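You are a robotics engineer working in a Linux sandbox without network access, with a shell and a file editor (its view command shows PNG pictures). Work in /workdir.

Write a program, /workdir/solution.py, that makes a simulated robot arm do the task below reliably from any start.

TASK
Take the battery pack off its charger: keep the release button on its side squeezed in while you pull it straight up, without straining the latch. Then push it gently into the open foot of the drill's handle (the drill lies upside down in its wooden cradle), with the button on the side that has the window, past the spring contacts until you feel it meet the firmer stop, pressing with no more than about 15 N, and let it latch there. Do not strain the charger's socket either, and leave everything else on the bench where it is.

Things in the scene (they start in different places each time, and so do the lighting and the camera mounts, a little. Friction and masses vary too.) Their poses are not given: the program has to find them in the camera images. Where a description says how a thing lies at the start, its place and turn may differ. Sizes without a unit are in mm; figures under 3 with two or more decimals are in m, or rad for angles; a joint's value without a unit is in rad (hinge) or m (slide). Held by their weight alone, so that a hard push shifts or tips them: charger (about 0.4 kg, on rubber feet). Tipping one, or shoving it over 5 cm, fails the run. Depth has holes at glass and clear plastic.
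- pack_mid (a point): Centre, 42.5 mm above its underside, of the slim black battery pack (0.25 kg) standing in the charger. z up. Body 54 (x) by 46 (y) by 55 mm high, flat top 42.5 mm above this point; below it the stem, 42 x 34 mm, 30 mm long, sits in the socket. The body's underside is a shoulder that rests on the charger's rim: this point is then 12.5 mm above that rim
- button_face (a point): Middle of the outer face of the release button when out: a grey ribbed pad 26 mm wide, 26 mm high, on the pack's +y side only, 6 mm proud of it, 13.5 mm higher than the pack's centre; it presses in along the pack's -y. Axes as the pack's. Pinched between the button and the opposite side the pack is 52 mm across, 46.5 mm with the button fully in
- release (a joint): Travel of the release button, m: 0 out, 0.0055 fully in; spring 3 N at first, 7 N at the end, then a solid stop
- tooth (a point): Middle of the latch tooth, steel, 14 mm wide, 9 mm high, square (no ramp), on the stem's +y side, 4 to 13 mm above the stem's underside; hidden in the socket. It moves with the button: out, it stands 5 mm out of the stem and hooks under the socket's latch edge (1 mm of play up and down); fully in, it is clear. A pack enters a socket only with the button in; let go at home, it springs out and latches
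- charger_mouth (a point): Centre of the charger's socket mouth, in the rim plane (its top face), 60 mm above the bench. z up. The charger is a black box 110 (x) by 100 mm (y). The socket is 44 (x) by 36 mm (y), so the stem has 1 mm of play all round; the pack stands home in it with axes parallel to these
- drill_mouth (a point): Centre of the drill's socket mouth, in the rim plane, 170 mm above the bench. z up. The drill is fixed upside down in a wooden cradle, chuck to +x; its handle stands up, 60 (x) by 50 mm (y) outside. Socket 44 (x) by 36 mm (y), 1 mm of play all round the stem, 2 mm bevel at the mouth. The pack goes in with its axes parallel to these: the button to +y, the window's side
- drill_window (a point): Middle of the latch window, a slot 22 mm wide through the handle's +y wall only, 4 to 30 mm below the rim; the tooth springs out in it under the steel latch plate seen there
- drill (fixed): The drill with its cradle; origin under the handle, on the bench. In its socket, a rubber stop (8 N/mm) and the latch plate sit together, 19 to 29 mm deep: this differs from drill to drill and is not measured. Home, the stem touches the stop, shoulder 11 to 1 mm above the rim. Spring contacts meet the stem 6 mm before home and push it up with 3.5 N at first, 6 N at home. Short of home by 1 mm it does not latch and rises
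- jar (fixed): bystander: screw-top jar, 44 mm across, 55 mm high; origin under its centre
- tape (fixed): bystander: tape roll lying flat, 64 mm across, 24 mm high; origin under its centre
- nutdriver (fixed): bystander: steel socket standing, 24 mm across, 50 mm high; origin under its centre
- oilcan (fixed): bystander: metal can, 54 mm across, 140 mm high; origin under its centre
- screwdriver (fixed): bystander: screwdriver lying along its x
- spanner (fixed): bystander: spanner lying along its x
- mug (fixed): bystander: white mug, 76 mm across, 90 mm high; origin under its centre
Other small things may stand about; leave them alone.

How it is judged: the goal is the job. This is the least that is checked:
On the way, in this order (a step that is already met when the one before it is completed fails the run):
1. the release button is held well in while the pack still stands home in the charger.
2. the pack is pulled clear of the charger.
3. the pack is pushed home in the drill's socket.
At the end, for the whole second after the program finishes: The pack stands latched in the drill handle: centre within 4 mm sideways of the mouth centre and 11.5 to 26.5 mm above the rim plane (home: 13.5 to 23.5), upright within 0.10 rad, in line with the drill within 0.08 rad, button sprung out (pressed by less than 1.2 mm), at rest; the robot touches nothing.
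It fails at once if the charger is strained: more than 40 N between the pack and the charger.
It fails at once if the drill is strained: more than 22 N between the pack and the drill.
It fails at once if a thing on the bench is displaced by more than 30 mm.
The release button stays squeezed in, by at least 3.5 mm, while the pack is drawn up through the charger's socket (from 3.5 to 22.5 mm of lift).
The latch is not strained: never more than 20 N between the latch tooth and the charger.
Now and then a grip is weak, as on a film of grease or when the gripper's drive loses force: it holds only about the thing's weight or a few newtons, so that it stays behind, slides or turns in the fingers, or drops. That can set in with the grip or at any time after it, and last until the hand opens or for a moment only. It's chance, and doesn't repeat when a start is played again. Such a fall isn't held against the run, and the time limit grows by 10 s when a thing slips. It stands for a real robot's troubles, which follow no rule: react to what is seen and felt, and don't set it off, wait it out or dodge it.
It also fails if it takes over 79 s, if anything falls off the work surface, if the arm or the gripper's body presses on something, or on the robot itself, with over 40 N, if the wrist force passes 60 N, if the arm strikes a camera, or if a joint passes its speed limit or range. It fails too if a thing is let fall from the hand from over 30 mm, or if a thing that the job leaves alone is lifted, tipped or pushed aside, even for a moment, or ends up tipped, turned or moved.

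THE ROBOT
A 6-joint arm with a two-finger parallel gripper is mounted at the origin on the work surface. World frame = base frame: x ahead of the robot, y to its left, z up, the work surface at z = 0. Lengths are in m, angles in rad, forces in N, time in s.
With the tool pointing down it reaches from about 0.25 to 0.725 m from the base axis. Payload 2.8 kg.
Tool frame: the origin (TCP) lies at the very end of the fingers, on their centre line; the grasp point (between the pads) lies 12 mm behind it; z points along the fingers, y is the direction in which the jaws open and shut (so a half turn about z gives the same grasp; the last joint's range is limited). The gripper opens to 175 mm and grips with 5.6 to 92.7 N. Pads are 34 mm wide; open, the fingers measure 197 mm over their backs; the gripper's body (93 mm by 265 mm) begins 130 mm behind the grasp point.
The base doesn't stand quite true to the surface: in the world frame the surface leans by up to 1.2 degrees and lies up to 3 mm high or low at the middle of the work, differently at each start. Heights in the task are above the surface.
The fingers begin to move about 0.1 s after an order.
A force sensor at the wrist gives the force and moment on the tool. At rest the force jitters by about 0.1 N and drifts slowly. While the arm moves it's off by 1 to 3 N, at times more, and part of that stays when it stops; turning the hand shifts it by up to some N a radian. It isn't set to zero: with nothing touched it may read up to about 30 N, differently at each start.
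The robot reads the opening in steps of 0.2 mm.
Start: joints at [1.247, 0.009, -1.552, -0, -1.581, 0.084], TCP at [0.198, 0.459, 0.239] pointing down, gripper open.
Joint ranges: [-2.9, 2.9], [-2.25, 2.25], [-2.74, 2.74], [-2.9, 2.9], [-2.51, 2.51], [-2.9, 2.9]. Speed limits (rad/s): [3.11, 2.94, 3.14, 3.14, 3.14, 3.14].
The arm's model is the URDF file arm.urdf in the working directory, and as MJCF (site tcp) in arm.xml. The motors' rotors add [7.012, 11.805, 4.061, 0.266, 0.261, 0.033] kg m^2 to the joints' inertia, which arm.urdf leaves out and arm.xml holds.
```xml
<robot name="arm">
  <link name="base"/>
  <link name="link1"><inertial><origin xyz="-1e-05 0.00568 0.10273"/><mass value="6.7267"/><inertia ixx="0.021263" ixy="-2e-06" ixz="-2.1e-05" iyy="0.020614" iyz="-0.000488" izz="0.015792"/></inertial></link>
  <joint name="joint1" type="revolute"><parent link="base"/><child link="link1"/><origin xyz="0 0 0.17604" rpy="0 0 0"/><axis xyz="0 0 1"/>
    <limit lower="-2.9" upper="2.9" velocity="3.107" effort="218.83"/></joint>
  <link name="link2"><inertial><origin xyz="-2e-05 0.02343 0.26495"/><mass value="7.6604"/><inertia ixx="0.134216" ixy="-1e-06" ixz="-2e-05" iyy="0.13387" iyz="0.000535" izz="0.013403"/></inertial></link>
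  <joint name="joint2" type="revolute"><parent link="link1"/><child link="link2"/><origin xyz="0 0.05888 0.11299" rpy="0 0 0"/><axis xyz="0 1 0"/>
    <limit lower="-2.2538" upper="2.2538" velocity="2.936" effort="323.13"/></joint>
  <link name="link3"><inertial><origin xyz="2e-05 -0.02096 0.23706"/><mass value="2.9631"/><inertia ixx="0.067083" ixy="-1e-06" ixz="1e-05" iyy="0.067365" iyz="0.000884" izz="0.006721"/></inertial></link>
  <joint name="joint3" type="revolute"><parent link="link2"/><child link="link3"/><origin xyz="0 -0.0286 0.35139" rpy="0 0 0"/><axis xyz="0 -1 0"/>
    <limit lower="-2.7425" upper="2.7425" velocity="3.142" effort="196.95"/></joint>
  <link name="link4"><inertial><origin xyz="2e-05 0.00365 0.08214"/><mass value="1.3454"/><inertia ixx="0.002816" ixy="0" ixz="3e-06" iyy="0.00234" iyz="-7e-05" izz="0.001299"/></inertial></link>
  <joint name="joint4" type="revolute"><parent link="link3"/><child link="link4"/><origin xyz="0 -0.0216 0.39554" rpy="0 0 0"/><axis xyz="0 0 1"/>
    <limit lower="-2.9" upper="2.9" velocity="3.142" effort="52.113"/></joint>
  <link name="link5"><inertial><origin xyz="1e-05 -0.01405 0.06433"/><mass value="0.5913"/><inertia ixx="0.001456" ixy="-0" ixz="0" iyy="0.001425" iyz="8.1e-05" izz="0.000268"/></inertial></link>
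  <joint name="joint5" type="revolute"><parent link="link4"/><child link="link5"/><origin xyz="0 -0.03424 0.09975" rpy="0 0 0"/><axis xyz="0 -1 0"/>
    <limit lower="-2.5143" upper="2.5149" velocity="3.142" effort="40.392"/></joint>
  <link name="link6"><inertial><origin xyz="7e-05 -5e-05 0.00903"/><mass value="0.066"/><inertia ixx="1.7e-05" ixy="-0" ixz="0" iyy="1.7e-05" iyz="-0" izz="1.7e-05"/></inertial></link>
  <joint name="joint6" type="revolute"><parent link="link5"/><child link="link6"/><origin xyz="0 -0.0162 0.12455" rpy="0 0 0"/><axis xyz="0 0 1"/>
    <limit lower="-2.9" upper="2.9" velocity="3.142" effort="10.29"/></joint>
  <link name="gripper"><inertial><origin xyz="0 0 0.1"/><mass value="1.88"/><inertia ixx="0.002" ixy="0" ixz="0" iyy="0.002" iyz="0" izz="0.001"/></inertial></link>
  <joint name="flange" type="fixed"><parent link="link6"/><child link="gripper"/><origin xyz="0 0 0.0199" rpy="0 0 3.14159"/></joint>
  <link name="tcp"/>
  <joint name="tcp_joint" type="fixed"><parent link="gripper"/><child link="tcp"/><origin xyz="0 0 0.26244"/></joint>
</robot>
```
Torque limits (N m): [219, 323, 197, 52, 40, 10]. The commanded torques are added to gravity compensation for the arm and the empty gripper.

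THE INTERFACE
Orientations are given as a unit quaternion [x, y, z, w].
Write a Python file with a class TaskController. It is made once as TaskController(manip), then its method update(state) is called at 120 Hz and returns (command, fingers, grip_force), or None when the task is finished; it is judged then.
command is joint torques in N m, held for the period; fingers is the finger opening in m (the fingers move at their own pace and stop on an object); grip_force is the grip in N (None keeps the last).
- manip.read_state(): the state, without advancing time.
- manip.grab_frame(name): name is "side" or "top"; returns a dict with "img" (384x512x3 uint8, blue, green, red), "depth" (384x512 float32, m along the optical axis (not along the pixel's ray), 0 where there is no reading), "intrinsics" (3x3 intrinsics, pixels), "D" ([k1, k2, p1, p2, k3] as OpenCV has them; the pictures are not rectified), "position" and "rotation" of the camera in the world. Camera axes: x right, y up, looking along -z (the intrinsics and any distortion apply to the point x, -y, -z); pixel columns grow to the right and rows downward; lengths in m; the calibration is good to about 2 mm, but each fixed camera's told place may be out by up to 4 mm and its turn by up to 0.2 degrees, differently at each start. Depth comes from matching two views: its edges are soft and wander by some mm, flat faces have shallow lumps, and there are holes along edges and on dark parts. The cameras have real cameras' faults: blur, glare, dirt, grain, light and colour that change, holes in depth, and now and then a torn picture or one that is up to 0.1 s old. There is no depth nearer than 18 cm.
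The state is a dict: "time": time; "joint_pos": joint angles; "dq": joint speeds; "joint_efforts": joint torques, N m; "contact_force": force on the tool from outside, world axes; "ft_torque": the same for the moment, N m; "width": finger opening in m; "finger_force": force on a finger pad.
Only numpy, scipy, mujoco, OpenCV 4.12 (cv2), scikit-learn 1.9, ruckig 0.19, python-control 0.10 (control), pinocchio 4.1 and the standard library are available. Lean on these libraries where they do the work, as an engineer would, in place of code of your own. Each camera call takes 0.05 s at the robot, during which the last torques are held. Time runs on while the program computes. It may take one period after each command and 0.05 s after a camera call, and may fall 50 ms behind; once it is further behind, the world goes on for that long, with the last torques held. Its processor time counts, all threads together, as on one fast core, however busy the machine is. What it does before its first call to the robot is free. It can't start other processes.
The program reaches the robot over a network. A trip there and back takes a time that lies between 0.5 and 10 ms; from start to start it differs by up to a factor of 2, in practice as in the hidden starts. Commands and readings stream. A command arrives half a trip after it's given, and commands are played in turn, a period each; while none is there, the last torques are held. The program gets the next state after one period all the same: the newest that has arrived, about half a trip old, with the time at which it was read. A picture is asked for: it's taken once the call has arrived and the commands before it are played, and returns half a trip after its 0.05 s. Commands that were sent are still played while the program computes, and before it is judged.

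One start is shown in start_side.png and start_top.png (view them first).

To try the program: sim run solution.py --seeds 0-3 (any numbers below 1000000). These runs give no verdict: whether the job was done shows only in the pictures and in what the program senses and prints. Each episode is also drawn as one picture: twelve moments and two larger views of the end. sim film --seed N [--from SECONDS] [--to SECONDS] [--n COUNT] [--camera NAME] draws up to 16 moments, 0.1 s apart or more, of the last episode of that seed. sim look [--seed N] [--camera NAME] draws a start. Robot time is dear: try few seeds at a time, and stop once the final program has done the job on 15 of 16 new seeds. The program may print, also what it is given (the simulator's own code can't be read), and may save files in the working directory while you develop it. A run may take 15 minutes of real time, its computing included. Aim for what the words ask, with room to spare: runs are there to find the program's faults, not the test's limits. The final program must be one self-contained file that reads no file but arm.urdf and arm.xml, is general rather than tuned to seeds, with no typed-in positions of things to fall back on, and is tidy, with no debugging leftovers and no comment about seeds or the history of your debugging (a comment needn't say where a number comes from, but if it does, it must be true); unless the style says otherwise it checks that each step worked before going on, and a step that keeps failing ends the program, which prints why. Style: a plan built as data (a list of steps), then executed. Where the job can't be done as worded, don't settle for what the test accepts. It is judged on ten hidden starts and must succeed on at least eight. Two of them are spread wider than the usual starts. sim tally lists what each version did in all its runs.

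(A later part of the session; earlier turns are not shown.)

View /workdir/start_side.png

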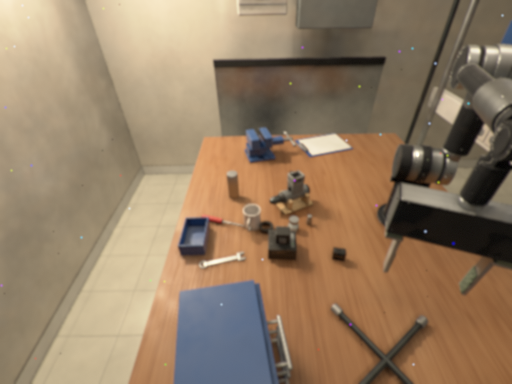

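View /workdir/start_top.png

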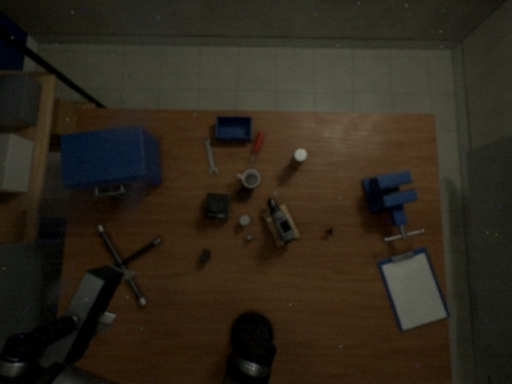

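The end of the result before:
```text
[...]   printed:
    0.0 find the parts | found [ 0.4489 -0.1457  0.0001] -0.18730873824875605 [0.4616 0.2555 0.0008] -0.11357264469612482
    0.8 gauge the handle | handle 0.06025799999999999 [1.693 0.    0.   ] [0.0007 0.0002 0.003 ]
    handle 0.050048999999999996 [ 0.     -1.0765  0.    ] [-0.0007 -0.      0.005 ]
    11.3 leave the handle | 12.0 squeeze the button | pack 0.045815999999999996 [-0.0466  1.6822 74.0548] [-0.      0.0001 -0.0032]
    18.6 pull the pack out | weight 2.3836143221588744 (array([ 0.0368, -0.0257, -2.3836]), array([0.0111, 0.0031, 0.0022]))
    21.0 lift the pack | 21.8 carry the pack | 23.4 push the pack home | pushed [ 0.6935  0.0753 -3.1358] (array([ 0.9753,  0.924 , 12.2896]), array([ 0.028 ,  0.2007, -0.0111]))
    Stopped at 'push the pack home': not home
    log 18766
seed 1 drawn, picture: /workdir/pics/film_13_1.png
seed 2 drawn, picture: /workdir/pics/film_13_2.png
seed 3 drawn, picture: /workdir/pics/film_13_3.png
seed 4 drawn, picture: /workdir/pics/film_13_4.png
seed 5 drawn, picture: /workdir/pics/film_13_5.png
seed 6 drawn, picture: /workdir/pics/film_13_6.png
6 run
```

```bash
cd /workdir; cat > dev/pl2.py <<'E'
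import pickle,numpy as np,sys
import matplotlib; matplotlib.use('Agg'); import matplotlib.pyplot as plt
keys=sys.argv[2:]
fig,ax=plt.subplots(4,len(keys),figsize=(22,13),squeeze=False)
for i,k in enumerate(keys):
    _,L=pickle.load(open('data/run_%s.pkl'%k,'rb'))
    L=[l for l in L if sys.argv[1] in l['step']][80:]
    g=lambda k:np.array([l[k] for l in L]);t=g('time')
    P=(g('p')-g('p')[0])@g('R')[0]*1e3
    ax[0,i].plot(t,g('F'));ax[0,i].set_title(k);ax[1,i].plot(t,g('M'));ax[2,i].plot(t,P[:,:2]);ax[3,i].plot(t,P[:,2])
    for a in ax[:,i]:a.grid()
plt.tight_layout();plt.savefig('pics/a.png',dpi=85)
E
python dev/pl2.py push 83344 67223 60713 18766 79380; cp pics/a.png pics/b.png;  python dev/pl.py 60713 3 20
```

View /workdir/pics/b.png

View /workdir/pics/a.png

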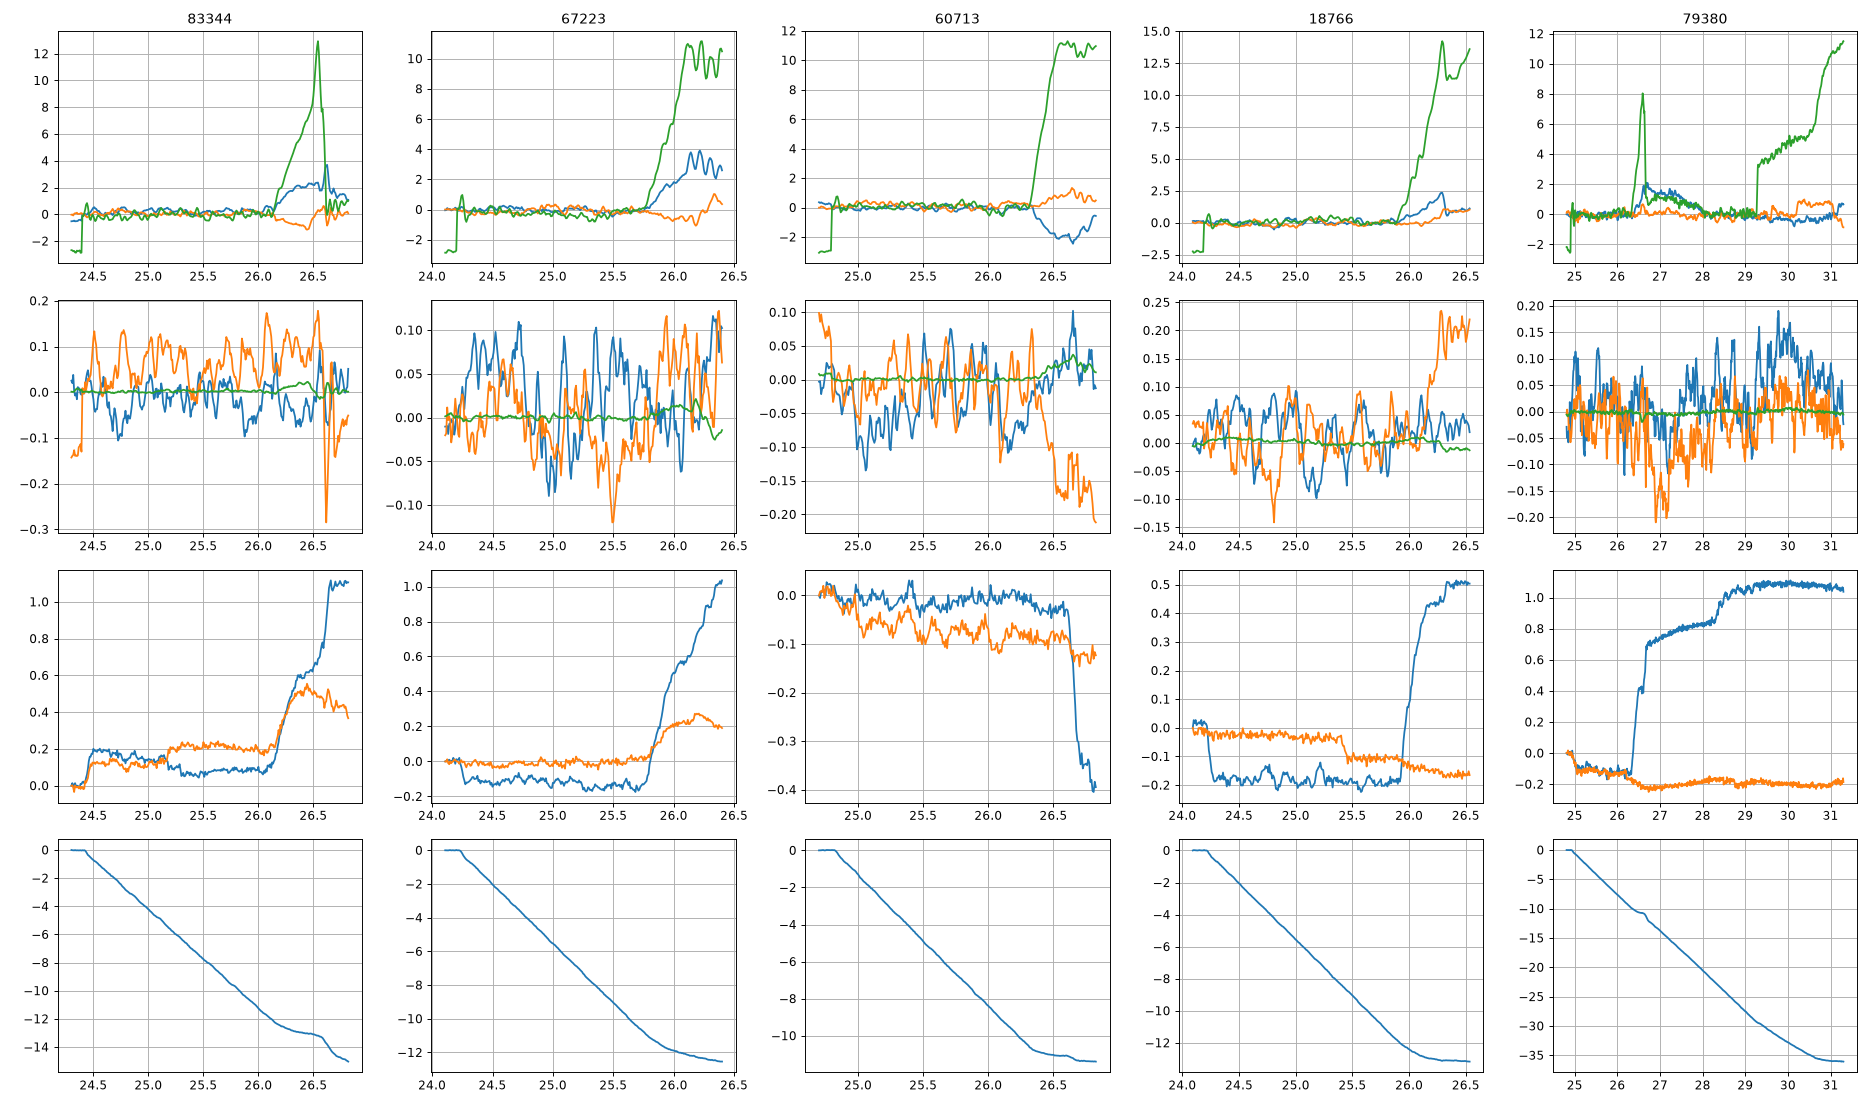

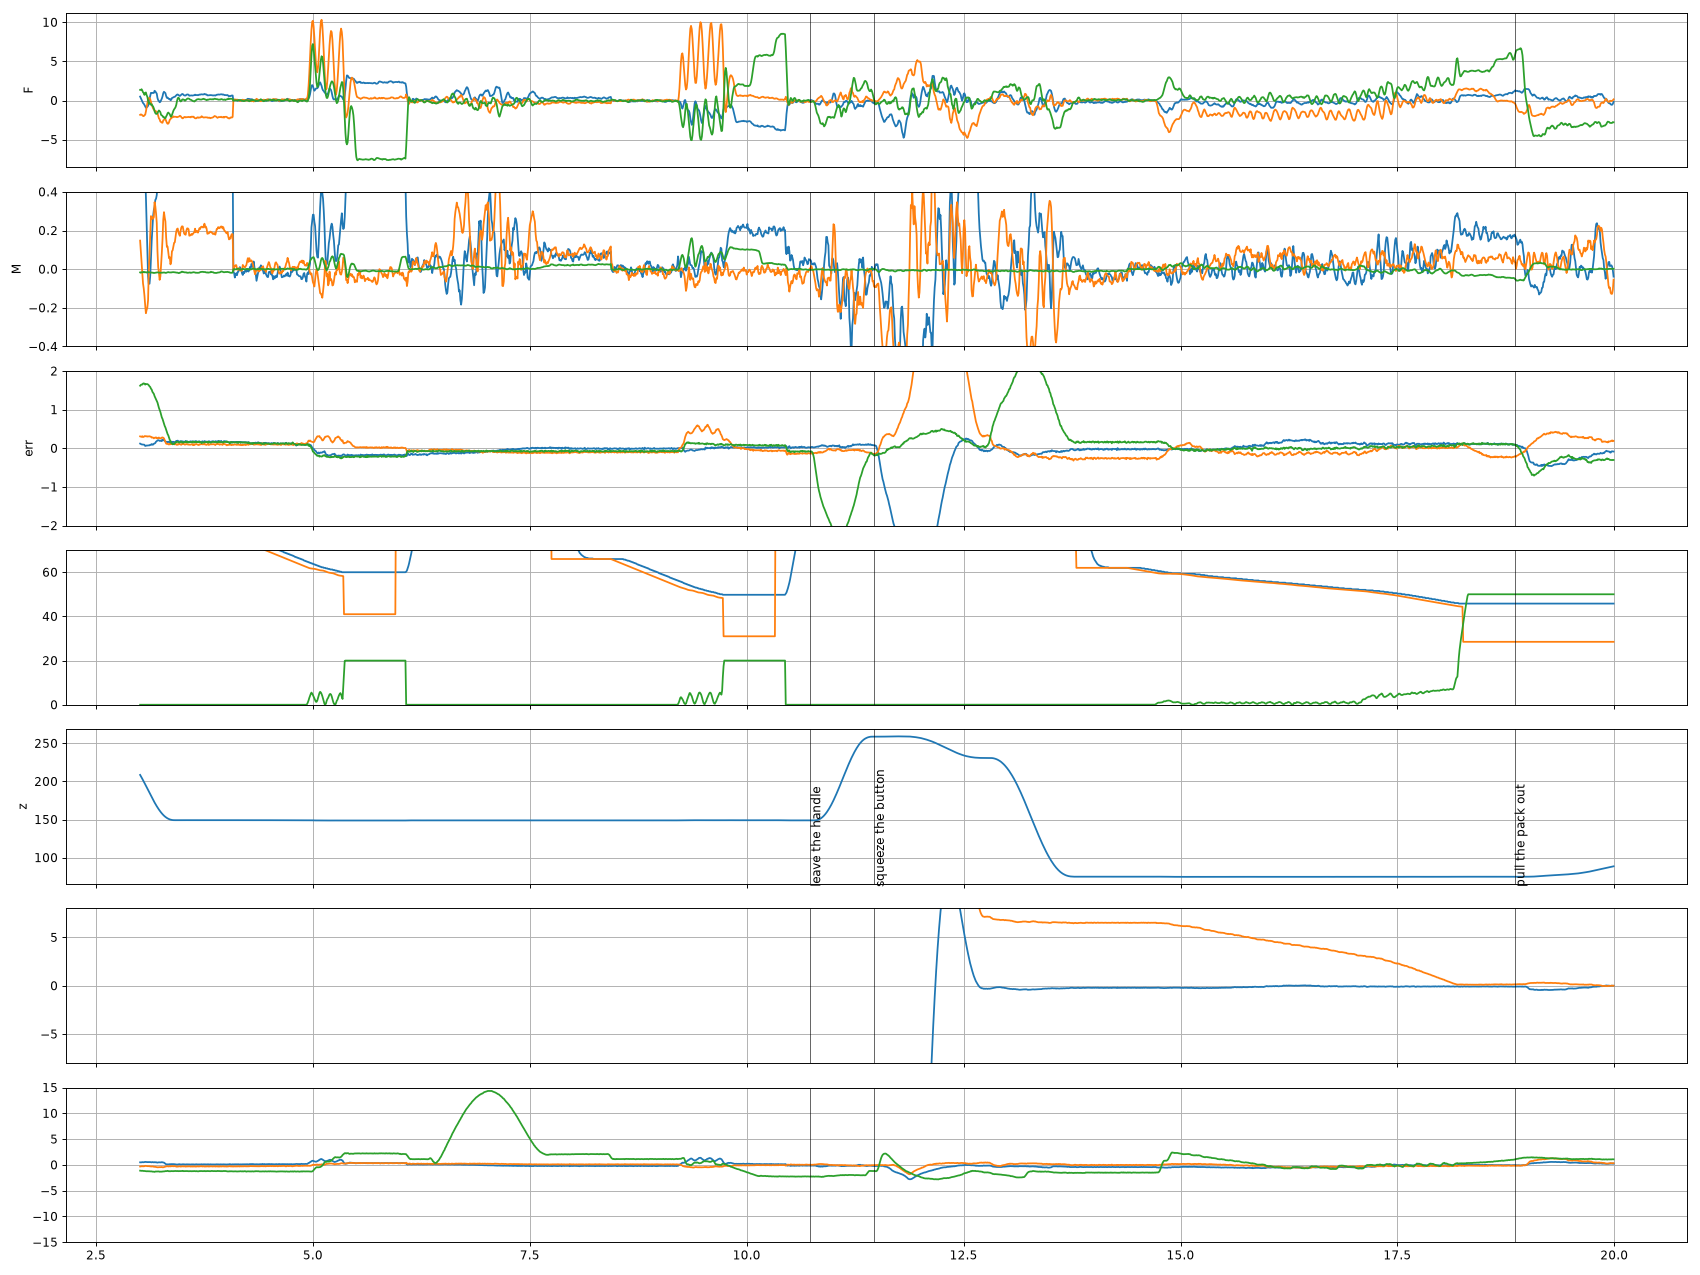

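```bash
cd /workdir; python - <<'E'
s=open('solution.py').read()

# ---- header
a=s.index('"""Move a latched'); b=s.index('def rot_z')
s='''"""Move a latched battery pack from its charger into a drill's handle.

The cameras find both parts to a few millimetres; the fingers then gauge the drill's handle, and every
contact is made under force control. PLAN, at the end, lists the steps and what to do when one fails.
"""
import itertools
from collections import Counter, deque, namedtuple

import cv2
import mujoco
import numpy as np
from scipy import ndimage
from scipy.spatial import ConvexHull
from scipy.spatial.transform import Rotation

cv2.setNumThreads(1)

MM = 0.001
DT = 1 / 120
X, Y, Z = np.eye(3)

CHARGER_RIM = 60 * MM
DRILL_RIM = 170 * MM
STEM = 30 * MM
BODY = 55 * MM
PACK_WEIGHT = 0.25 * 9.81
BUTTON_OUT = 52 * MM   # across the button and the opposite side
BUTTON_IN = 46.5 * MM
PAD = 12 * MM          # grasp point behind the TCP
SENSOR = 0.26244       # force sensor behind the TCP
HOLD = 26 * MM - PAD   # TCP above the shoulder of a pack held by the middle of its button
CRUISE = 265 * MM      # TCP height at which a held pack clears everything, even if it has slid
GRIP = 50.0
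HOME_PUSH = 11.0       # well over the spring contacts' 6 N, well under the 15 N allowed


class Failed(Exception):
    """A step did not do what it was for."""


class Regrip(Failed):
    """The grip is poor, and the pack is in a socket that will hold it."""


class PutDown(Failed):
    """The grip is poor, and only the fingers hold the pack."""


'''+s[b:]
s=s.replace('''def rot_z(angle):
    return Rotation.from_rotvec(angle * Z).as_matrix()
''','''def rotation(vector):
    return Rotation.from_rotvec(vector).as_matrix()
''').replace("rot_z(yaw)","rotation(yaw * Z)").replace("self.R @ Rotation.from_rotvec(turn).as_matrix())","self.R @ rotation(turn))")

# ---- shapes
a=s.index('class Shape'); b=s.index('def search')
s=s[:a]+'''class Shape:
    """A thing as convex solids, listed from back to front, and perhaps the pack at a pose in the thing's frame."""
    PACK = (box((-21, 21), (-17, 17), (-30, 0)),  # stem
            box((-27, 27), (-23, 23), (0, 55)),   # body
            box((-13, 13), (23, 29), (13, 39)))   # button

    def __init__(self, *solids, pack=None, stem_hidden=False):
        self.pack, self.listed = pack, len(solids)
        self.solids = list(solids) + ([pack.to_world(solid) for solid in self.PACK[stem_hidden:]] if pack else [])
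        self.faces = [[(plane[:3], solid[np.abs(solid @ plane[:3] + plane[3]) < 1e-6])
                       for plane in np.unique(ConvexHull(solid).equations.round(7) + 0.0, axis=0)]
                      for solid in self.solids]

    def seen_from(self, eye):
        """The corners of each face that looks toward the eye, from back to front."""
        pack = sorted(range(self.listed, len(self.solids)),
                      key=lambda k: -np.linalg.norm(self.solids[k].mean(axis=0) - eye))
        return [face for k in [*range(self.listed), *pack] for normal, face in self.faces[k]
                if normal @ (eye - face[0]) > 0]


def loose_pack(axes):
    """The pack resting on a flat surface with the given axes, its middle over the origin."""
    lowest = (np.vstack(Shape.PACK) @ axes[2]).min()
    return Shape(pack=Pose(-12.5 * MM * axes[:, 2] * (X + Y) - lowest * Z, axes))


DRILL = Shape(box((-72, 88), (-53, 53), (0, 12)),                      # cradle
              *[box((x - 9, x + 9), (-48, -30), (12, 60)) for x in (-50, 50)],
              barrel((-75, -65), 26, 61), barrel((68, 130), 19, 61),   # end cap, chuck
              barrel((-65, 68), 31, 61),                               # motor
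              *[box((x - 9, x + 9), (30, 48), (12, 60)) for x in (-50, 50)],
              box((-30, 30), (-25, 25), (82, 170)),                    # handle
              box((-23, 23), (-19, 19), (169.9, 170)))                 # mouth
LOADED_CHARGER = Shape(box((-55, 55), (-50, 50), (0, 60)),
                       box((-47, -37), (-40, 40), (60, 60.5)),         # label
                       pack=Pose(CHARGER_RIM * Z, np.eye(3)), stem_hidden=True)
PACK_ON_END = [loose_pack(rotation(turn * X)) for turn in (0, np.pi)]
PACK_ON_SIDE = [loose_pack(rotation(np.pi / 2 * Y) @ rotation(k * np.pi / 2 * Z)) for k in range(4)]


'''+s[b:]
s=s.replace('''        self.corners = np.vstack([face for _, face in shape.faces])
        self.splits = np.cumsum([len(face) for _, face in shape.faces])[:-1]
        outline = view.project(on_bench(bench, place).to_world(self.corners))
''','''        outline = view.project(on_bench(bench, place).to_world(np.vstack(shape.solids)))
''').replace("self.view, self.bench, self.shape = view, bench, shape","self.view, self.bench = view, bench")
a=s.index('    def coverage'); b=s.index('# ---------------------------------------------------------------- arm')
s=s[:a]+'''    def coverage(self, shape, place):
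        """The share of each pixel taken by the backdrop and by each face."""
        frame = on_bench(self.bench, place)
        faces = shape.seen_from(frame.to_local(self.view.camera.p))
        pixels = (self.view.project(frame.to_world(np.vstack(faces))) - self.offset + 0.5) * self.FINE - 0.5
        labels = np.zeros(self.pixel.shape, np.uint8)
        outlines = np.split(np.round(pixels * 16).astype(np.int32), np.cumsum([len(face) for face in faces])[:-1])
        for label, outline in enumerate(outlines, 1):
            cv2.fillConvexPoly(labels, cv2.convexHull(outline), label, shift=4)
        count = len(faces) + 1
        cover = np.bincount((self.pixel * count + labels).ravel(), minlength=self.used.size * count)
        cover = cover.reshape(self.size + (count,)).astype(np.float32) / self.FINE ** 2
        return cv2.GaussianBlur(cover, (0, 0), self.BLUR)[self.used]

    def residual(self, shape, place):
        cover = self.coverage(shape, place)
        design = np.hstack([cover[:, 1:], cover[:, :1] * self.backdrop])
        paint = np.linalg.solve(design.T @ design + 1e-3 * np.eye(design.shape[1]), design.T @ self.colours)
        return self.colours - design @ paint

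    def refine(self, shape, place, rounds=8):
        """Robust Gauss-Newton, with steps large enough to show in the drawing."""
        steps = np.diag([1 * MM, 1 * MM, 0.02])
        for _ in range(rounds):
            error = self.residual(shape, place)
            whiten = np.linalg.cholesky(np.linalg.inv(np.cov(error.T) + 2 * np.eye(3)))
            weight = 1 / np.sqrt(1 + ((error @ whiten) ** 2).sum(axis=1, keepdims=True) / 4)
            slopes = [(self.residual(shape, place + step) - self.residual(shape, place - step)) / 2 for step in steps]
            design = np.transpose([(slope @ whiten * weight).ravel() for slope in slopes])
            move = np.linalg.lstsq(design, -(error @ whiten * weight).ravel(), rcond=None)[0]
            place = place + steps @ np.clip(move, -4, 4)
            if np.abs(move).max() < 0.1:
                break
        return place

    def misfit(self, shape, place):
        """The log of the mean square error that is left after a short refinement."""
        return np.log(np.mean(self.residual(shape, self.refine(shape, place, 4)) ** 2))


def locate(name, shapes, heights, views, bench, turns=1):
    """Which shape a thing has, and its frame. Depth finds it; the pictures settle its shape, turn and place."""
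    place, misfit = search(heights, shapes[0])
    if misfit > 35 * MM:
        raise Failed(f"no {name} in sight")
    top, side = views
    place = PictureFit(top, bench, shapes[0], place).refine(shapes[0], place)
    fits = [PictureFit(view, bench, shapes[0], place) for view in views]
    options = [(shape, place + 2 * np.pi * k / turns * Z) for shape in shapes for k in range(turns)]
    if len(options) > 1:
        options.sort(key=lambda option: sum(fit.misfit(*option) for fit in fits))
    above, aside = (fit.refine(*options[0]) for fit in fits)
    # The side camera is only trusted across its line of sight, and only if it roughly agrees.
    across = np.cross(Z, bench.to_local(side.camera.p) - above * (X + Y))
    across /= np.linalg.norm(across)
    gap = (aside - above) @ across
    return options[0][0], on_bench(bench, above + (gap / 2 * across if abs(gap) < 15 * MM else 0))


'''+s[b:]
s=s.replace('''def box(x, y, z):''','''def cell_centres(heights):
    return WORK[0] + (np.moveaxis(np.indices(heights.shape), 0, -1) + 0.5) * CELL


def box(x, y, z):''')

# ---- arm
a=s.index('    def solve(self'); b=s.index('    def torque(')
s=s[:a]+'''    def solve(self, pose):
        """Joint angles for a distant pose, with the last joint as near its middle as it gets."""
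        q = self.inverse(pose, self.q, 20)
        q[5] = wrap(q[5])
        return q

    def allows(self, pose, q):
        """Whether q reaches the pose, clear of the joint limits and of the straight wrist and elbow."""
        return (np.linalg.norm(self.forward(q)[0].p - pose.p) < MM and min(abs(q[2]), abs(q[4])) > 0.3
                and np.all(np.abs(q) < self.model.jnt_range[:, 1] - [0.1, 0.1, 0.2, 0.1, 0.1, 0.1]))

'''+s[b:]

a=s.index('class Robot:')
s=s[:a]+'''class Robot:
    """Senses and elementary motions. Motions are generators that yield once per control period."""

    def __init__(self, manip):
        self.manip = manip
        self.arm = Arm()
        self.opening, self.grip = 100 * MM, GRIP
        self.readings = deque(maxlen=24)
        self.zero = np.zeros(6)
        self.target = None

    def sense(self, state):
        self.state = state
        self.width, self.squeeze = state["width"], state["finger_force"]
        self.hand = self.arm.forward(state["joint_pos"])[0]
        if self.target is None:
            self.halt()
            self.rest = self.hand
        self.readings.append(np.r_[state["contact_force"], state["ft_torque"]])
        self.force, self.moment = self.wrench(4)

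    def command(self):
        return self.arm.torque(self.target, self.state), self.opening, self.grip

    def halt(self):
        self.target = self.hand
        self.arm.q = np.array(self.state["joint_pos"])
        self.arm.dq, self.arm.ddq = np.zeros((2, 6))

    def reading(self, samples):
        return np.mean(list(self.readings)[-samples:], axis=0)

    def wrench(self, samples=24):
        """Mean force, and moment about the TCP, since the last tare, in the hand's axes."""
        force, moment = (self.reading(samples) - self.zero).reshape(2, 3) @ self.hand.R
        return force, moment + np.cross(SENSOR * Z, force)

    def wait(self, seconds):
        for _ in range(round(seconds / DT)):
            yield

    def tare(self):
        yield from self.wait(0.35)
        self.zero = self.reading(24)
        self.force, self.moment = self.wrench(4)

    def photograph(self, count=5):
        """The top and side views."""
        frames = {"top": [], "side": []}
        for _ in range(count):
            for name in frames:
                frames[name].append(self.manip.grab_frame(name))
                yield from self.wait(2 * DT)
        return View(frames["top"]), View(frames["side"])

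    @staticmethod
    def ease(seconds):
        """Minimum-jerk progress from 0 to 1."""
        u = np.linspace(0, 1, max(round(seconds / DT), 2) + 1)[1:]
        return u ** 3 * (10 - 15 * u + 6 * u * u)

    def move(self, goal, speed=0.15):
        """Go in a straight line through free space."""
        start, before = self.target, self.reading(4)
        shift, turn = start.to_local(goal.p), start.turn_to(goal)
        distance = np.linalg.norm(shift)
        for u in self.ease(max(distance / speed, 2.4 * distance ** 0.5, np.linalg.norm(turn) / 1.0, 0.25)):
            self.target = start.moved(u * shift, u * turn)
            yield
            if np.linalg.norm((self.reading(4) - before)[:3]) > 18.0:
                self.halt()
                raise Failed("the hand met something on its way")

    def travel(self, goal, pace=0.75):
        """Go far, in joint space, with the hand upright at both ends."""
        start, end = self.arm.q, self.arm.solve(goal)
        if not self.arm.allows(goal, end):
            raise Failed("out of reach")
        sweep = np.max(np.abs(end - start) * [1, 1, 1, 1, 1, 0.65])
        for u in self.ease(max(sweep / pace, 1.3 * sweep ** 0.5)):
            self.target = self.arm.forward(start + u * (end - start))[0]
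            yield

    def comply(self, axes, velocity=(0, 0, 0)):
        """One period's step at the given velocity, giving way to force along the axes and to moment about z."""
        give = np.clip(1.2 * MM * deadband(self.force, 0.3), -12 * MM, 12 * MM) * axes
        twist = np.clip(0.08 * deadband(self.moment[2], 0.02), -0.1, 0.1)
        # Giving way bypasses the arm's feedforward, which would make a stiff contact ring.
        given = self.target.moved(give * DT, twist * DT * Z)
        self.arm.q = self.arm.inverse(given, self.arm.q, 1)
        self.target = given.moved(np.multiply(velocity, DT))

    def lower(self, down, force, distance, speed):
        """Move along a world direction until the given force resists; whether it did within the distance."""
        start, along = self.hand.p, down @ self.hand.R
        while (resistance := -self.force @ along) < force:
            if (self.hand.p - start) @ down > distance:
                return False
            self.comply(0, along * (speed if resistance < 1.5 else 3 * MM))
            yield
        return True

    def set_fingers(self, opening):
        self.opening = opening
        for _ in self.wait(1.2):
            if abs(self.width - opening) < 2 * MM:
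                return
            yield
        raise Failed("the fingers are blocked")

    def pinch(self, rate, shove, narrowest, middle=lambda width: 0.0):
        """Close on something, letting it centre and square the hand; closing pauses at a sideways force of shove.

        middle(width) is where along y the middle of a thing that yields is expected to be.
        """
        yield from self.tare()
        offset = middle(self.width)
        for _ in self.wait(10):
            if self.squeeze > 0.7 * self.grip or self.opening < narrowest - 5 * MM:
                break
            self.opening -= rate * DT * np.clip(1.2 - abs(self.force[1]) / shove, 0, 1)
            drift = 15 * (middle(self.width) - offset)
            offset += drift * DT
            self.comply(Y, drift * Y)
            yield
        self.opening = narrowest - 15 * MM
        for _ in self.wait(0.6):
            self.comply(X + Y + Z)
            yield
        if self.width < narrowest:
            raise Failed("there is nothing between the fingers")


# ---------------------------------------------------------------- the job

class Job:
    """What is known about the scene, and the actions that the plan is made of.

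    The pack's frame has its origin in the middle of the shoulder.
    """
    # Points over the open fingers, and over the lower side of the gripper's body and the wrist, in the hand's frame.
    HAND = np.vstack([box((-17, 0, 17), (-50, -39, 39, 50), range(0, 142, 14)),
                      box(range(-48, 49, 16), range(-133, 134, 19), (142, 180, 220, 262)),
                      box((-50, 0, 50), (-50, 0, 50), range(280, 420, 20))])

    def __init__(self, robot):
        self.robot = robot

    # ---- helpers

    @property
    def up(self):
        return self.bench.R[:, 2]

    def overhead(self, pose, height=CRUISE):
        """The pose shifted straight up or down to a height above the bench."""
        return Pose(pose.p + (height - self.bench.to_local(pose.p)[2]) * self.up, pose.R)

    def upright(self, pose):
        """The pose at cruising height with its lean about y taken out."""
        side = np.cross(pose.R[:, 1], self.up)
        side /= np.linalg.norm(side)
        return self.overhead(Pose(pose.p, np.c_[side, np.cross(self.up, side), self.up]))

    def wrist_twist(self, frame, turn):
        return abs(self.robot.arm.solve(self.overhead(frame.moved(turn=turn * Z)))[5])

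    def feasible(self, pose):
        """Whether the arm can come down from above to this pose without touching anything."""
        arm = self.robot.arm
        points = self.bench.to_local(pose.to_world(self.HAND))
        below = ndimage.map_coordinates(self.obstacles, ((points[:, :2] - WORK[0]) / CELL).T, order=0)
        if np.any(points[:, 2] < below):
            return False
        q = arm.solve(self.upright(pose))
        for stage in (self.upright(pose), self.overhead(pose), pose):
            q = arm.inverse(stage, q, 8)
            if not arm.allows(stage, q):
                return False
        return True

    def free_spots(self):
        """Places on the bench with room to stand the pack, nearest to the hand first."""
        room = ndimage.distance_transform_edt(self.obstacles < 9 * MM)[::6, ::6] * CELL
        places = cell_centres(self.obstacles)[::6, ::6]
        places = places[(room > 55 * MM) & (np.abs(np.linalg.norm(places, axis=-1) - 0.48) < 0.13)]
        order = np.argsort(np.linalg.norm(places - self.robot.hand.p[:2], axis=1))
        return self.bench.to_world(np.c_[places[order], np.zeros(len(order))])

    def button_held(self):
        robot = self.robot
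        if robot.width < BUTTON_IN - 4 * MM:
            raise Failed("the pack is no longer between the fingers")
        return robot.width < BUTTON_IN + 0.7 * MM and robot.squeeze > 0.3 * GRIP

    def descend_to(self, pose):
        yield from self.robot.travel(self.upright(pose))
        yield from self.robot.move(self.overhead(pose))
        yield from self.robot.move(pose)

    def set_on_bench(self, pose, margin):
        """Lower the pack by feel, from the margin above the pose at which it should touch."""
        robot = self.robot
        yield from self.descend_to(Pose(pose.p + margin * self.up, pose.R))
        yield from robot.tare()
        if not (yield from robot.lower(-self.up, 3.0, margin + 20 * MM, 20 * MM)):
            raise Failed("the pack did not meet the bench")

    # ---- the job itself

    def survey(self):
        views = yield from self.robot.photograph()
        self.bench = find_bench(views)
        self.heights = height_map(views[0], self.bench)
        _, self.drill = locate("drill", [DRILL], self.heights, views, self.bench)
        _, self.charger = locate("loaded charger", [LOADED_CHARGER], self.heights, views, self.bench, turns=4)
        self.obstacles = cv2.dilate(cv2.blur(np.nan_to_num(self.heights), (3, 3)), np.ones((7, 7)))

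    def gauge_handle(self):
        """Pinch the handle both ways to learn where it is; the cameras' error there holds for the charger too."""
        robot, seen = self.robot, self.drill
        square = min((0, np.pi), key=lambda turn: self.wrist_twist(seen, turn))
        across = min((square + np.pi / 2, square - np.pi / 2), key=lambda turn: self.wrist_twist(seen, turn))
        robot.opening, robot.grip = 105 * MM, 20.0
        yield from robot.travel(seen.moved((DRILL_RIM + 65 * MM) * Z, across * Z))
        for turn, axis, size in ((across, X, 60 * MM), (square, Y, 50 * MM)):
            level = self.drill.moved((DRILL_RIM - 20 * MM) * Z, turn * Z)
            yield from robot.move(level, 0.12)
            yield from robot.set_fingers(size + 22 * MM)
            yield from robot.pinch(18 * MM, 10.0, size - 4 * MM)
            if abs(robot.width - size) > 2.5 * MM:
                raise Failed(f"the handle measures {robot.width / MM:.1f} mm, not {size / MM:.0f}")
            self.drill = self.drill.moved(self.drill.to_local(robot.hand.p) * axis, level.turn_to(robot.hand) * Z)
            yield from robot.set_fingers(105 * MM)
        self.correction = self.drill.p - seen.p
        self.charger = Pose(self.charger.p + self.correction, self.charger.R)
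        self.pack = self.charger.moved(CHARGER_RIM * Z)

    def rise(self):
        yield from self.robot.move(self.overhead(self.robot.target), 0.2)
        if self.robot.target.R[:, 2] @ self.up < 0.99:
            yield from self.robot.move(self.upright(self.robot.target))

    def squeeze_button(self):
        robot = self.robot
        # Of the two ways round that the hand can hold the pack, take the one that twists the wrist least.
        self.flip = min((0, np.pi), key=lambda turn: max(self.wrist_twist(part, turn)
                                                         for part in (self.pack, self.drill)))
        hold = self.pack.moved((0, 3 * MM, HOLD), self.flip * Z)
        robot.opening, robot.grip = 78 * MM, GRIP
        yield from robot.travel(self.overhead(hold))
        yield from robot.move(hold)
        yield from robot.set_fingers(BUTTON_OUT + 14 * MM)
        yield from robot.pinch(8 * MM, 2.5, BUTTON_IN - 4 * MM,
                               lambda width: np.cos(self.flip) * min(width, BUTTON_OUT) / 2)
        self.pack = self.pack.moved(self.pack.to_local(robot.hand.p) * Y)
        if robot.width > BUTTON_OUT + 1 * MM:
            raise Failed("the fingers are not on the button")
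        if not self.button_held():
            raise Regrip("the button does not go in")

    def pull_out(self):
        robot = self.robot
        start, speed = robot.hand, 0.0
        while (lift := start.to_local(robot.hand.p)[2]) < STEM + 6 * MM:
            speed = min(speed + 0.06 * DT, 6 * MM if lift < 3 * MM else 25 * MM)
            robot.comply(X + Y, speed * Z)
            yield
            if robot.force[2] < -10.0:
                raise Regrip("the pack is caught")
            if not self.button_held() and lift < STEM - 6 * MM:
                raise Regrip("the grip gave way in the socket")
        yield from robot.wait(0.35)
        if -robot.wrench()[0][2] < 0.5 * PACK_WEIGHT:
            raise Failed("the pack stayed behind")

    def carry(self):
        self.button_held()
        yield from self.robot.travel(self.drill.moved(CRUISE * Z, self.flip * Z), 0.55)
        if not self.button_held():
            raise PutDown("the button is no longer held in")

    def push_home(self):
        """Push down until the stop is felt, stepping aside whenever the stem stands on the rim instead."""
        robot = self.robot
        yield from robot.tare()
        for _ in range(7):
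            depth, yielded = yield from self.push()
            if yielded > 3.5 * MM:
                return
            if depth > 12 * MM:
                raise Regrip("the pack is jammed in the socket")
            # The centre of pressure lies on the edge of the stem that overlaps the rim.
            force, moment = robot.wrench()
            centre = np.cross(Z, moment + np.cross((STEM + HOLD) * Z, force)) / force[2]
            print("DBG blocked", depth / MM, yielded / MM, centre / MM, self.drill.to_local(robot.hand.p) / MM)
            axis = X if abs(centre[0]) > 0.6 * abs(centre[1]) else Y
            yield from robot.move(robot.target.moved(2.5 * MM * Z))
            yield from robot.move(robot.target.moved(-1.7 * MM * np.sign(centre @ axis) * axis))
        raise PutDown("the stem does not enter")

    def push(self):
        """Go down until firmly resisted. Returns the stem's depth and how far the resistance yielded first.

        The rim is firm at once; the stop comes after 6 mm of spring contacts; a sliding grip yields without end.
        """
        robot = self.robot
        touched, pressed, speed = -np.inf, 0.0, 0.0
        for _ in robot.wait(16):
            depth = DRILL_RIM + STEM + HOLD - self.drill.to_local(robot.hand.p)[2]
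            resistance = robot.force[2]
            if resistance < 2.2 or touched == -np.inf:
                touched = depth
            yielded = depth - touched
            if not self.button_held() or yielded > 10 * MM or depth > 37 * MM:
                raise (Regrip if touched > 9 * MM else PutDown)("the pack slides in the fingers")
            limit = HOME_PUSH if yielded > 3.5 * MM else 8.0
            pressed = pressed + DT if resistance > limit - 1.0 else 0.0
            if pressed > 0.3:
                print("DBG push", depth / MM, yielded / MM, robot.wrench()[0], self.drill.to_local(robot.hand.p) / MM)
                return depth, yielded
            fastest = 14 * MM if depth < -6 * MM and resistance < 2.2 else 7 * MM
            speed = min(speed + 0.1 * DT, fastest, (limit - resistance) * 1.8 * MM if resistance < 2.2
                        else (limit + 0.3 - resistance) * 0.7 * MM)
            robot.comply(X + Y, -speed * Z)
            yield
        raise PutDown("the push came to no end")

    def let_latch(self):
        """Ease the fingers off the button while they still hold the pack down."""
        robot = self.robot
        robot.opening = followed = robot.width - 1 * MM
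        while robot.opening < BUTTON_OUT + 5 * MM:
            robot.opening += 10 * MM * DT
            if robot.squeeze > 1.0:
                followed = robot.width
            robot.comply(Y)
            yield
        print("DBG followed", followed / MM, self.drill.to_local(robot.hand.p) / MM)
        self.button_out = followed > BUTTON_OUT - 1.2 * MM
        yield from robot.set_fingers(75 * MM)

    def check_latch(self):
        """Press on the pack's top and let up: a latched pack hardly follows, an unlatched one rises."""
        robot = self.robot
        yield from robot.move(self.drill.moved((DRILL_RIM + BODY + 26 * MM) * Z, self.flip * Z))
        yield from robot.set_fingers(10 * MM)
        yield from robot.tare()
        if not (yield from robot.lower(-self.up, HOME_PUSH - PACK_WEIGHT, 32 * MM, 12 * MM)):
            raise Failed("the pack is not in the drill")
        pressed = robot.hand
        while robot.force[2] > 0.6 and pressed.to_local(robot.hand.p)[2] < 8 * MM:
            robot.comply(0, 4 * MM * Z)
            yield
        print("DBG back", pressed.to_local(robot.hand.p)[2] / MM, (self.drill.to_local(pressed.p)[2] - DRILL_RIM - BODY) / MM)
        if pressed.to_local(robot.hand.p)[2] > 3 * MM or not self.button_out:
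            raise Failed("the pack has not latched")

    # ---- remedies

    def settle(self):
        """Ease the pack down in the socket that it is in, so that letting go does not drop it."""
        robot = self.robot
        if np.linalg.norm(self.drill.to_local(robot.hand.p)[:2]) < 15 * MM:
            self.pack = self.drill.moved((DRILL_RIM + 12 * MM) * Z)  # about where the spring contacts carry it
        yield from robot.lower(-self.up, 2.0, self.pack.to_local(robot.hand.p)[2] - HOLD, 15 * MM)

    def put_down(self):
        hold = self.robot.target.R
        poses = (Pose(spot + (STEM + HOLD) * self.up, hold) for spot in self.free_spots())
        pose = next(filter(self.feasible, poses), None)
        if pose is None:
            raise Failed("there is no room to put the pack down")
        yield from self.set_on_bench(pose, 45 * MM)

    def let_go(self):
        robot = self.robot
        robot.opening = robot.width
        for _ in robot.wait(0.5):
            robot.opening += 20 * MM * DT
            yield
        yield from robot.set_fingers(max(robot.opening, 78 * MM))

    def stand_back(self):
        yield from self.robot.travel(self.overhead(self.robot.rest), 0.85)

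    def find_pack(self):
        """Look for what is new since the survey: the pack, in a socket, on the charger or on the bench."""
        views = yield from self.robot.photograph(4)
        heights = np.nan_to_num(height_map(views[0], self.bench))
        places = cell_centres(heights)
        at_charger = np.linalg.norm(places - self.bench.to_local(self.charger.p)[:2], axis=-1) < 70 * MM
        before = cv2.dilate(np.nan_to_num(self.heights), np.ones((3, 3)))
        before[at_charger] = np.minimum(before[at_charger], CHARGER_RIM)
        at_rest = np.linalg.norm(places - self.robot.rest.p[:2], axis=-1) < 0.17
        labels, count = ndimage.label(ndimage.binary_opening((heights > before + 25 * MM) & ~at_rest, np.ones((3, 3))))
        blob = labels == 1 + np.argmax(np.bincount(labels.ravel(), minlength=2)[1:])
        if blob.sum() < 40:
            raise Failed("the pack is nowhere in sight")
        top = np.percentile(heights[blob], 85)
        place = self.bench.to_world(np.append(places[blob & (heights > top - 12 * MM)].mean(axis=0), 0))
        place = place + self.correction
        print("DBG blob", blob.sum(), top, place)
        for socket, rim in ((self.charger, CHARGER_RIM), (self.drill, DRILL_RIM)):
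            if np.linalg.norm(socket.to_local(place)[:2]) < 12 * MM and top > rim + BODY - 7 * MM:
                self.pack = socket.moved(max(rim, top - BODY) * Z)
                return
        floor = CHARGER_RIM if np.linalg.norm(self.charger.to_local(place)[:2]) < 55 * MM else 0.0
        if top - floor > BODY + STEM + 15 * MM:
            raise Failed("the pack has come to rest on top of something")
        shape, frame = locate("pack", PACK_ON_END if top - floor > 70 * MM else PACK_ON_SIDE,
                              np.where(ndimage.binary_dilation(blob, iterations=3),
                                       np.maximum(heights - floor, 0), 0).astype(np.float32),
                              views, self.bench.moved(floor * Z), turns=4)
        self.pack = Pose(frame.to_world(shape.pack.p) + self.correction, frame.R @ shape.pack.R)
        print("DBG pack", self.pack)

    def stand_pack_up(self):
        """Give a fallen pack a quarter turn: take it with the hand leaning one way, set it down leaning the other."""
        robot, pack = self.robot, self.pack
        if pack.R[:, 2] @ self.up > 0.7:
            return
        rising = pack.R[:, 2] if pack.R[:, 2] @ self.up > -0.7 else pack.R[:, 0]
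        middle = Pose(pack.to_world(BODY / 2 * Z) + 6 * MM * self.up, np.c_[rising, np.cross(self.up, rising), self.up])

        def leaning(frame, leans):
            return (frame.moved(turn=lean * Y).moved(-PAD * Z, flip * Z) for lean in leans for flip in (0, np.pi))

        for take in filter(self.feasible, leaning(middle, np.radians([45, 35, 25]))):
            # The hand's pose relative to the bench under the pack, once the pack has been turned.
            axes = rotation(-np.pi / 2 * Y) @ middle.R.T
            shift = axes @ (take.p - middle.p) + (STEM + BODY / 2) * Z
            gives = (Pose(spot + yaw @ shift, yaw @ axes @ take.R) for spot in self.free_spots()[:40]
                     for yaw in (self.bench.R @ rotation(k * np.pi / 4 * Z) for k in range(8)))
            give = next(filter(self.feasible, gives), None)
            if give is not None:
                break
        else:
            raise Failed("the pack lies where the hand cannot take it")
        robot.opening, robot.grip = 78 * MM, GRIP
        yield from self.descend_to(take)
        yield from robot.pinch(25 * MM, 6.0, BUTTON_IN - 4 * MM)
        yield from self.rise()
        yield from self.set_on_bench(give, 15 * MM)
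        raise Failed("the pack has been turned and must be found again")


# ---------------------------------------------------------------- the plan

# A step's remedies map a kind of failure to the steps that mend it and the name of the step to go on from.
Step = namedtuple("Step", "name action remedies")
Remedy = namedtuple("Remedy", "steps resume")
TRIES = 3

PLAN = []


class TaskController:
    def __init__(self, manip):
        self.robot = Robot(manip)
        self.job = Job(self.robot)
        self.running = self.execute()

    def update(self, state):
        self.robot.sense(state)
        try:
            next(self.running)
        except StopIteration:
            return None
        return self.robot.command()
'''
a=s.index('# ---------------------------------------------------------------- the plan'); b=s.index('class TaskController')
s=s[:a]+'''# ---------------------------------------------------------------- the plan

# A step's remedies map each kind of failure to the steps that take the place of the rest of the plan.
Step = namedtuple("Step", "name action remedies")
TRIES = 3
SURVEY_REMEDIES, PACK_REMEDIES = {}, {}

SURVEY = [Step("find the parts", Job.survey, SURVEY_REMEDIES),
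          Step("gauge the handle", Job.gauge_handle, SURVEY_REMEDIES),
          Step("leave the handle", Job.rise, SURVEY_REMEDIES)]
TRANSFER = [Step("squeeze the button", Job.squeeze_button, PACK_REMEDIES),
            Step("pull the pack out", Job.pull_out, PACK_REMEDIES),
            Step("lift the pack", Job.rise, PACK_REMEDIES),
            Step("carry the pack", Job.carry, PACK_REMEDIES),
            Step("push the pack home", Job.push_home, PACK_REMEDIES),
            Step("let it latch", Job.let_latch, PACK_REMEDIES),
            Step("check the latch", Job.check_latch, PACK_REMEDIES),
            Step("withdraw", Job.rise, {})]
PLAN = SURVEY + TRANSFER

LET_GO = [Step("let go", Job.let_go, {}), Step("rise", Job.rise, {})]
STAND_BACK = LET_GO + [Step("stand back", Job.stand_back, {})]
FIND_PACK = STAND_BACK + [Step("find the pack", Job.find_pack, PACK_REMEDIES)]
STAND_PACK_UP = [Step("turn the pack", Job.turn_pack, PACK_REMEDIES)]

SURVEY_REMEDIES[Failed] = STAND_BACK + PLAN
PACK_REMEDIES.update({
    Regrip: [Step("settle the pack", Job.settle, PACK_REMEDIES)] + LET_GO + TRANSFER,
    PutDown: [Step("rise", Job.rise, {}), Step("put the pack down", Job.put_down, PACK_REMEDIES)]
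    + FIND_PACK + TRANSFER,
    Fallen: STAND_PACK_UP + FIND_PACK + TRANSFER,
    Failed: FIND_PACK + TRANSFER})


'''+s[b:]
s=s.replace('''        self.running = self.execute()
''','''        self.running = self.execute(PLAN)

    def execute(self, plan):
        steps, failures = deque(plan), Counter()
        while steps:
            self.step = step = steps.popleft()
            try:
                yield from step.action(self.job)
            except Failed as failure:
                failures[step.name] += 1
                remedy = step.remedies.get(type(failure))
                if remedy is None or failures[step.name] >= TRIES:
                    print(f"Giving up at '{step.name}': {failure}.")
                    return
                print(f"'{step.name}' failed: {failure}. Next: '{remedy[0].name}'.")
                steps = deque(remedy)
        print("The pack is latched in the drill.")
''')
s=s.replace('''def rotation(''','''class Fallen(Failed):
    """The pack has been found, but not upright."""


def rotation(''',1)
s=s.replace('''        print("DBG pack", self.pack)
''','''        print("DBG pack", self.pack)
        if shape is not PACK_ON_END[0]:
            raise Fallen("the pack has fallen over")
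''').replace("def stand_pack_up","def turn_pack").replace('''        if pack.R[:, 2] @ self.up > 0.7:
            return
''','').replace('''        raise Failed("the pack has been turned and must be found again")
''','')
open('solution.py','w').write(s)
w=open('dev/wrap.txt').read().replace("s.step!=s.last","s.step.name!=s.last").replace("st['time'],s.step)","st['time'],s.step.name)").replace("s.last=s.step","s.last=s.step.name").replace("step=s.step,","step=s.step.name,")
open('dev/wrap.txt','w').write(w)
E
cat > dev/off.py <<'E'
import sys,pickle,glob,time; sys.path.insert(0,'.')
from solution import *
np.set_printoptions(precision=4,suppress=True,linewidth=150)
for p in sorted(glob.glob('data/run*')):
    fr,L=pickle.load(open(p,'rb'));fr=fr[:10];t=time.time()
    V=[View([f for f in fr if f['name']==n]) for n in('top','side')]
    b=find_bench(V);H=height_map(V[0],b)
    d=locate('d',[DRILL],H,V,b)[1];c=locate('c',[LOADED_CHARGER],H,V,b,4)[1];t=time.time()-t
    pl=np.r_[b.to_local(c.p)[:2],b.turn_to(c)[2]];fits=[PictureFit(v,b,LOADED_CHARGER,pl) for v in V]
    m=np.array([sum(f.misfit(LOADED_CHARGER,pl+k*np.pi/2*Z) for f in fits) for k in range(4)])
    print(p[9:14],d.p[:2],'%.2f'%b.turn_to(d)[2],c.p[:2],'%.2f'%pl[2],(m-m[0])[1:].round(2),'%.3f %.3f %.1fs'%(search(H,DRILL)[1],search(H,LOADED_CHARGER)[1],t))
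E
OMP_NUM_THREADS=1 python dev/off.py && bash dev/go.sh 1-4
```

```text
18766 [ 0.4489 -0.1457] -0.19 [0.4616 0.2555] -0.11 [2.93 2.59 2.79] 0.016 0.014 0.9s
60713 [0.3951 0.2249] -0.35 [ 0.5624 -0.236 ] 0.07 [1.54 1.58 1.65] 0.021 0.010 0.9s
67223 [ 0.5059 -0.0687] -0.45 [0.49   0.2799] -0.40 [1.99 2.03 2.26] 0.014 0.014 1.0s
73407 [0.5267 0.3363] -0.47 [ 0.5591 -0.2446] -0.21 [2.87 2.74 2.78] 0.022 0.011 1.0s
78562 [ 0.4904 -0.074 ] 0.22 [0.4368 0.2667] -0.48 [1.33 0.93 1.49] 0.013 0.014 0.9s
79380 [ 0.4995 -0.2481] -0.32 [0.5729 0.2846] -0.41 [1.53 1.04 1.43] 0.019 0.014 1.0s
83344 [0.5619 0.3197] -0.09 [ 0.5594 -0.2877] 0.45 [1.75 1.69 1.91] 0.025 0.010 0.9s
seed 1: ran (42.36 s, 1.23 s of it while the program computed)
  peaks (forces smoothed over 0.04 s; joint_speed as a share of its limit): {'wrist_N': 10.65, 'joint_speed': 0.69}
  printed:
    0.0 find the parts | 0.8 gauge the handle | 11.4 leave the handle | 12.2 squeeze the button | 19.2 pull the pack out | 21.6 lift the pack | 22.5 carry the pack | 24.3 push the pack home | DBG push 29.010505973195098 6.533263901709496 [-0.3161  0.9264 10.2135] [  1.1947  -0.2458 184.9895]
    34.9 let it latch | DBG followed 52.538999999999994 [  1.1966   1.2382 184.3047]
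    36.4 check the latch | DBG back 1.1783455363390587 4.346181821147231
    40.4 withdraw | The pack is latched in the drill.
    log 83344
seed 2: ran (42.52 s, 1.27 s of it while the program computed)
  peaks (forces smoothed over 0.04 s; joint_speed as a share of its limit): {'wrist_N': 11.39, 'joint_speed': 0.59}
  printed:
    0.0 find the parts | 0.8 gauge the handle | 12.0 leave the handle | 12.8 squeeze the button | 20.0 pull the pack out | 22.3 lift the pack | 23.3 carry the pack | 24.5 push the pack home | DBG push 26.17214569507431 6.677524985366556 [ 0.0413  0.6028 11.0798] [  1.925   -0.3855 187.8279]
    35.1 let it latch | DBG followed 52.538999999999994 [  1.544    1.1488 187.3148]
    36.5 check the latch | DBG back 1.126320052424802 3.9611772215128114
    40.5 withdraw | The pack is latched in the drill.
    log 67223
seed 3: ran (42.76 s, 1.23 s of it while the program computed)
  peaks (forces smoothed over 0.04 s; joint_speed as a share of its limit): {'wrist_N': 13.64, 'joint_speed': 0.64}
  printed:
    0.0 find the parts | 0.8 gauge the handle | 11.3 leave the handle | 12.1 squeeze the button | 19.6 pull the pack out | 21.9 lift the pack | 22.9 carry the pack | 24.6 push the pack home | DBG push 25.468236841681062 6.678603235920455 [-0.181   0.7323 11.0624] [ -1.0121   0.2712 188.5318]
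    34.9 let it latch | DBG followed 52.788 [ -1.0669   1.2522 188.1061]
    36.4 check the latch | DBG back 1.033325611743629 -0.030789611024019392
    40.7 withdraw | The pack is latched in the drill.
    log 60713
seed 4: ran (77.11 s, 1.51 s of it while the program computed)
  peaks (forces smoothed over 0.04 s; joint_speed as a share of its limit): {'wrist_N': 11.18, 'joint_speed': 0.6}
  printed:
    0.0 find the parts | 0.8 gauge the handle | 12.4 leave the handle | 13.2 squeeze the button | 20.1 pull the pack out | 22.4 lift the pack | 23.4 carry the pack | 25.0 push the pack home | DBG push 15.889518883635183 0.8669226325350998 [-0.7276 -0.217   8.1705] [  2.1999  -0.0946 198.1105]
    'push the pack home' failed: the pack is jammed in the socket. Next: 'settle the pack'.
    33.1 let go | 33.8 rise | 34.5 squeeze the button | 39.5 pull the pack out | 41.8 lift the pack | 42.2 carry the pack | 42.3 push the pack home | DBG push 18.051885555919355 0.9551250146853929 [-0.3666  0.2985  8.1908] [ -0.2301   0.0011 195.9481]
    'push the pack home' failed: the pack is jammed in the socket. Next: 'settle the pack'.
    49.9 let go | 50.6 rise | 51.3 squeeze the button | 56.1 pull the pack out | 58.5 lift the pack | 58.9 carry the pack | 59.0 push the pack home | DBG push 5.419342134432376 0.1324950172024164 [ 0.196   0.8392 10.3383] [  0.181   -0.0173 208.5807]
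    DBG blocked 5.419342134432376 0.1324950172024164 [-29.366    2.1403   0.    ] [  0.181   -0.0173 208.5807]
    DBG push 10.45134552187646 0.7639511898414886 [ 0.1114 -0.0519  8.3653] [  2.867    0.0433 203.5487]
    DBG blocked 10.45134552187646 0.7639511898414886 [-0.6181  2.5294  0.    ] [  2.867    0.0433 203.5487]
    DBG push 10.382889534352513 0.6482728101354363 [-0.4956  0.0297  8.2062] [  2.8879  -0.7513 203.6171]
    DBG blocked 10.382889534352513 0.6482728101354363 [ 4.0907  0.2555 -0.    ] [  2.8879  -0.7513 203.6171]
    DBG push 10.482528362692173 0.767066880755618 [0.2001 0.0549 8.7244] [  2.8551  -0.7292 203.5175]
    DBG blocked 10.482528362692173 0.767066880755618 [ 2.1454  1.1419 -0.    ] [  2.8551  -0.7292 203.5175]
    DBG push 10.523761294686684 0.7897029963410129 [-0.6563  0.102   9.4515] [  2.8604  -0.74   203.4762]
    DBG blocked 10.523761294686684 0.7897029963410129 [ 1.9033 -0.9029  0.    ] [  2.8604  -0.74   203.4762]
    DBG push 10.518204337828186 0.7462855322195039 [-1.001   0.1916  9.7   ] [  2.8711  -0.7533 203.4818]
    DBG blocked 10.518204337828186 0.7462855322195039 [ 1.6678  1.4347 -0.    ] [  2.8711  -0.7533 203.4818]
    DBG push 10.466371128124319 0.7024382566678533 [-0.3449  0.1525  9.4718] [  2.8757  -0.7528 203.5336]
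    DBG blocked 10.466371128124319 0.7024382566678533 [ 4.8695 -0.861   0.    ] [  2.8757  -0.7528 203.5336]
    Giving up at 'push the pack home': the stem does not enter.
    log 79380
seed 1 drawn, picture: /workdir/pics/film_17_1.png
seed 2 drawn, picture: /workdir/pics/film_17_2.png
seed 3 drawn, picture: /workdir/pics/film_17_3.png
seed 4 drawn, picture: /workdir/pics/film_17_4.png
4 run
```

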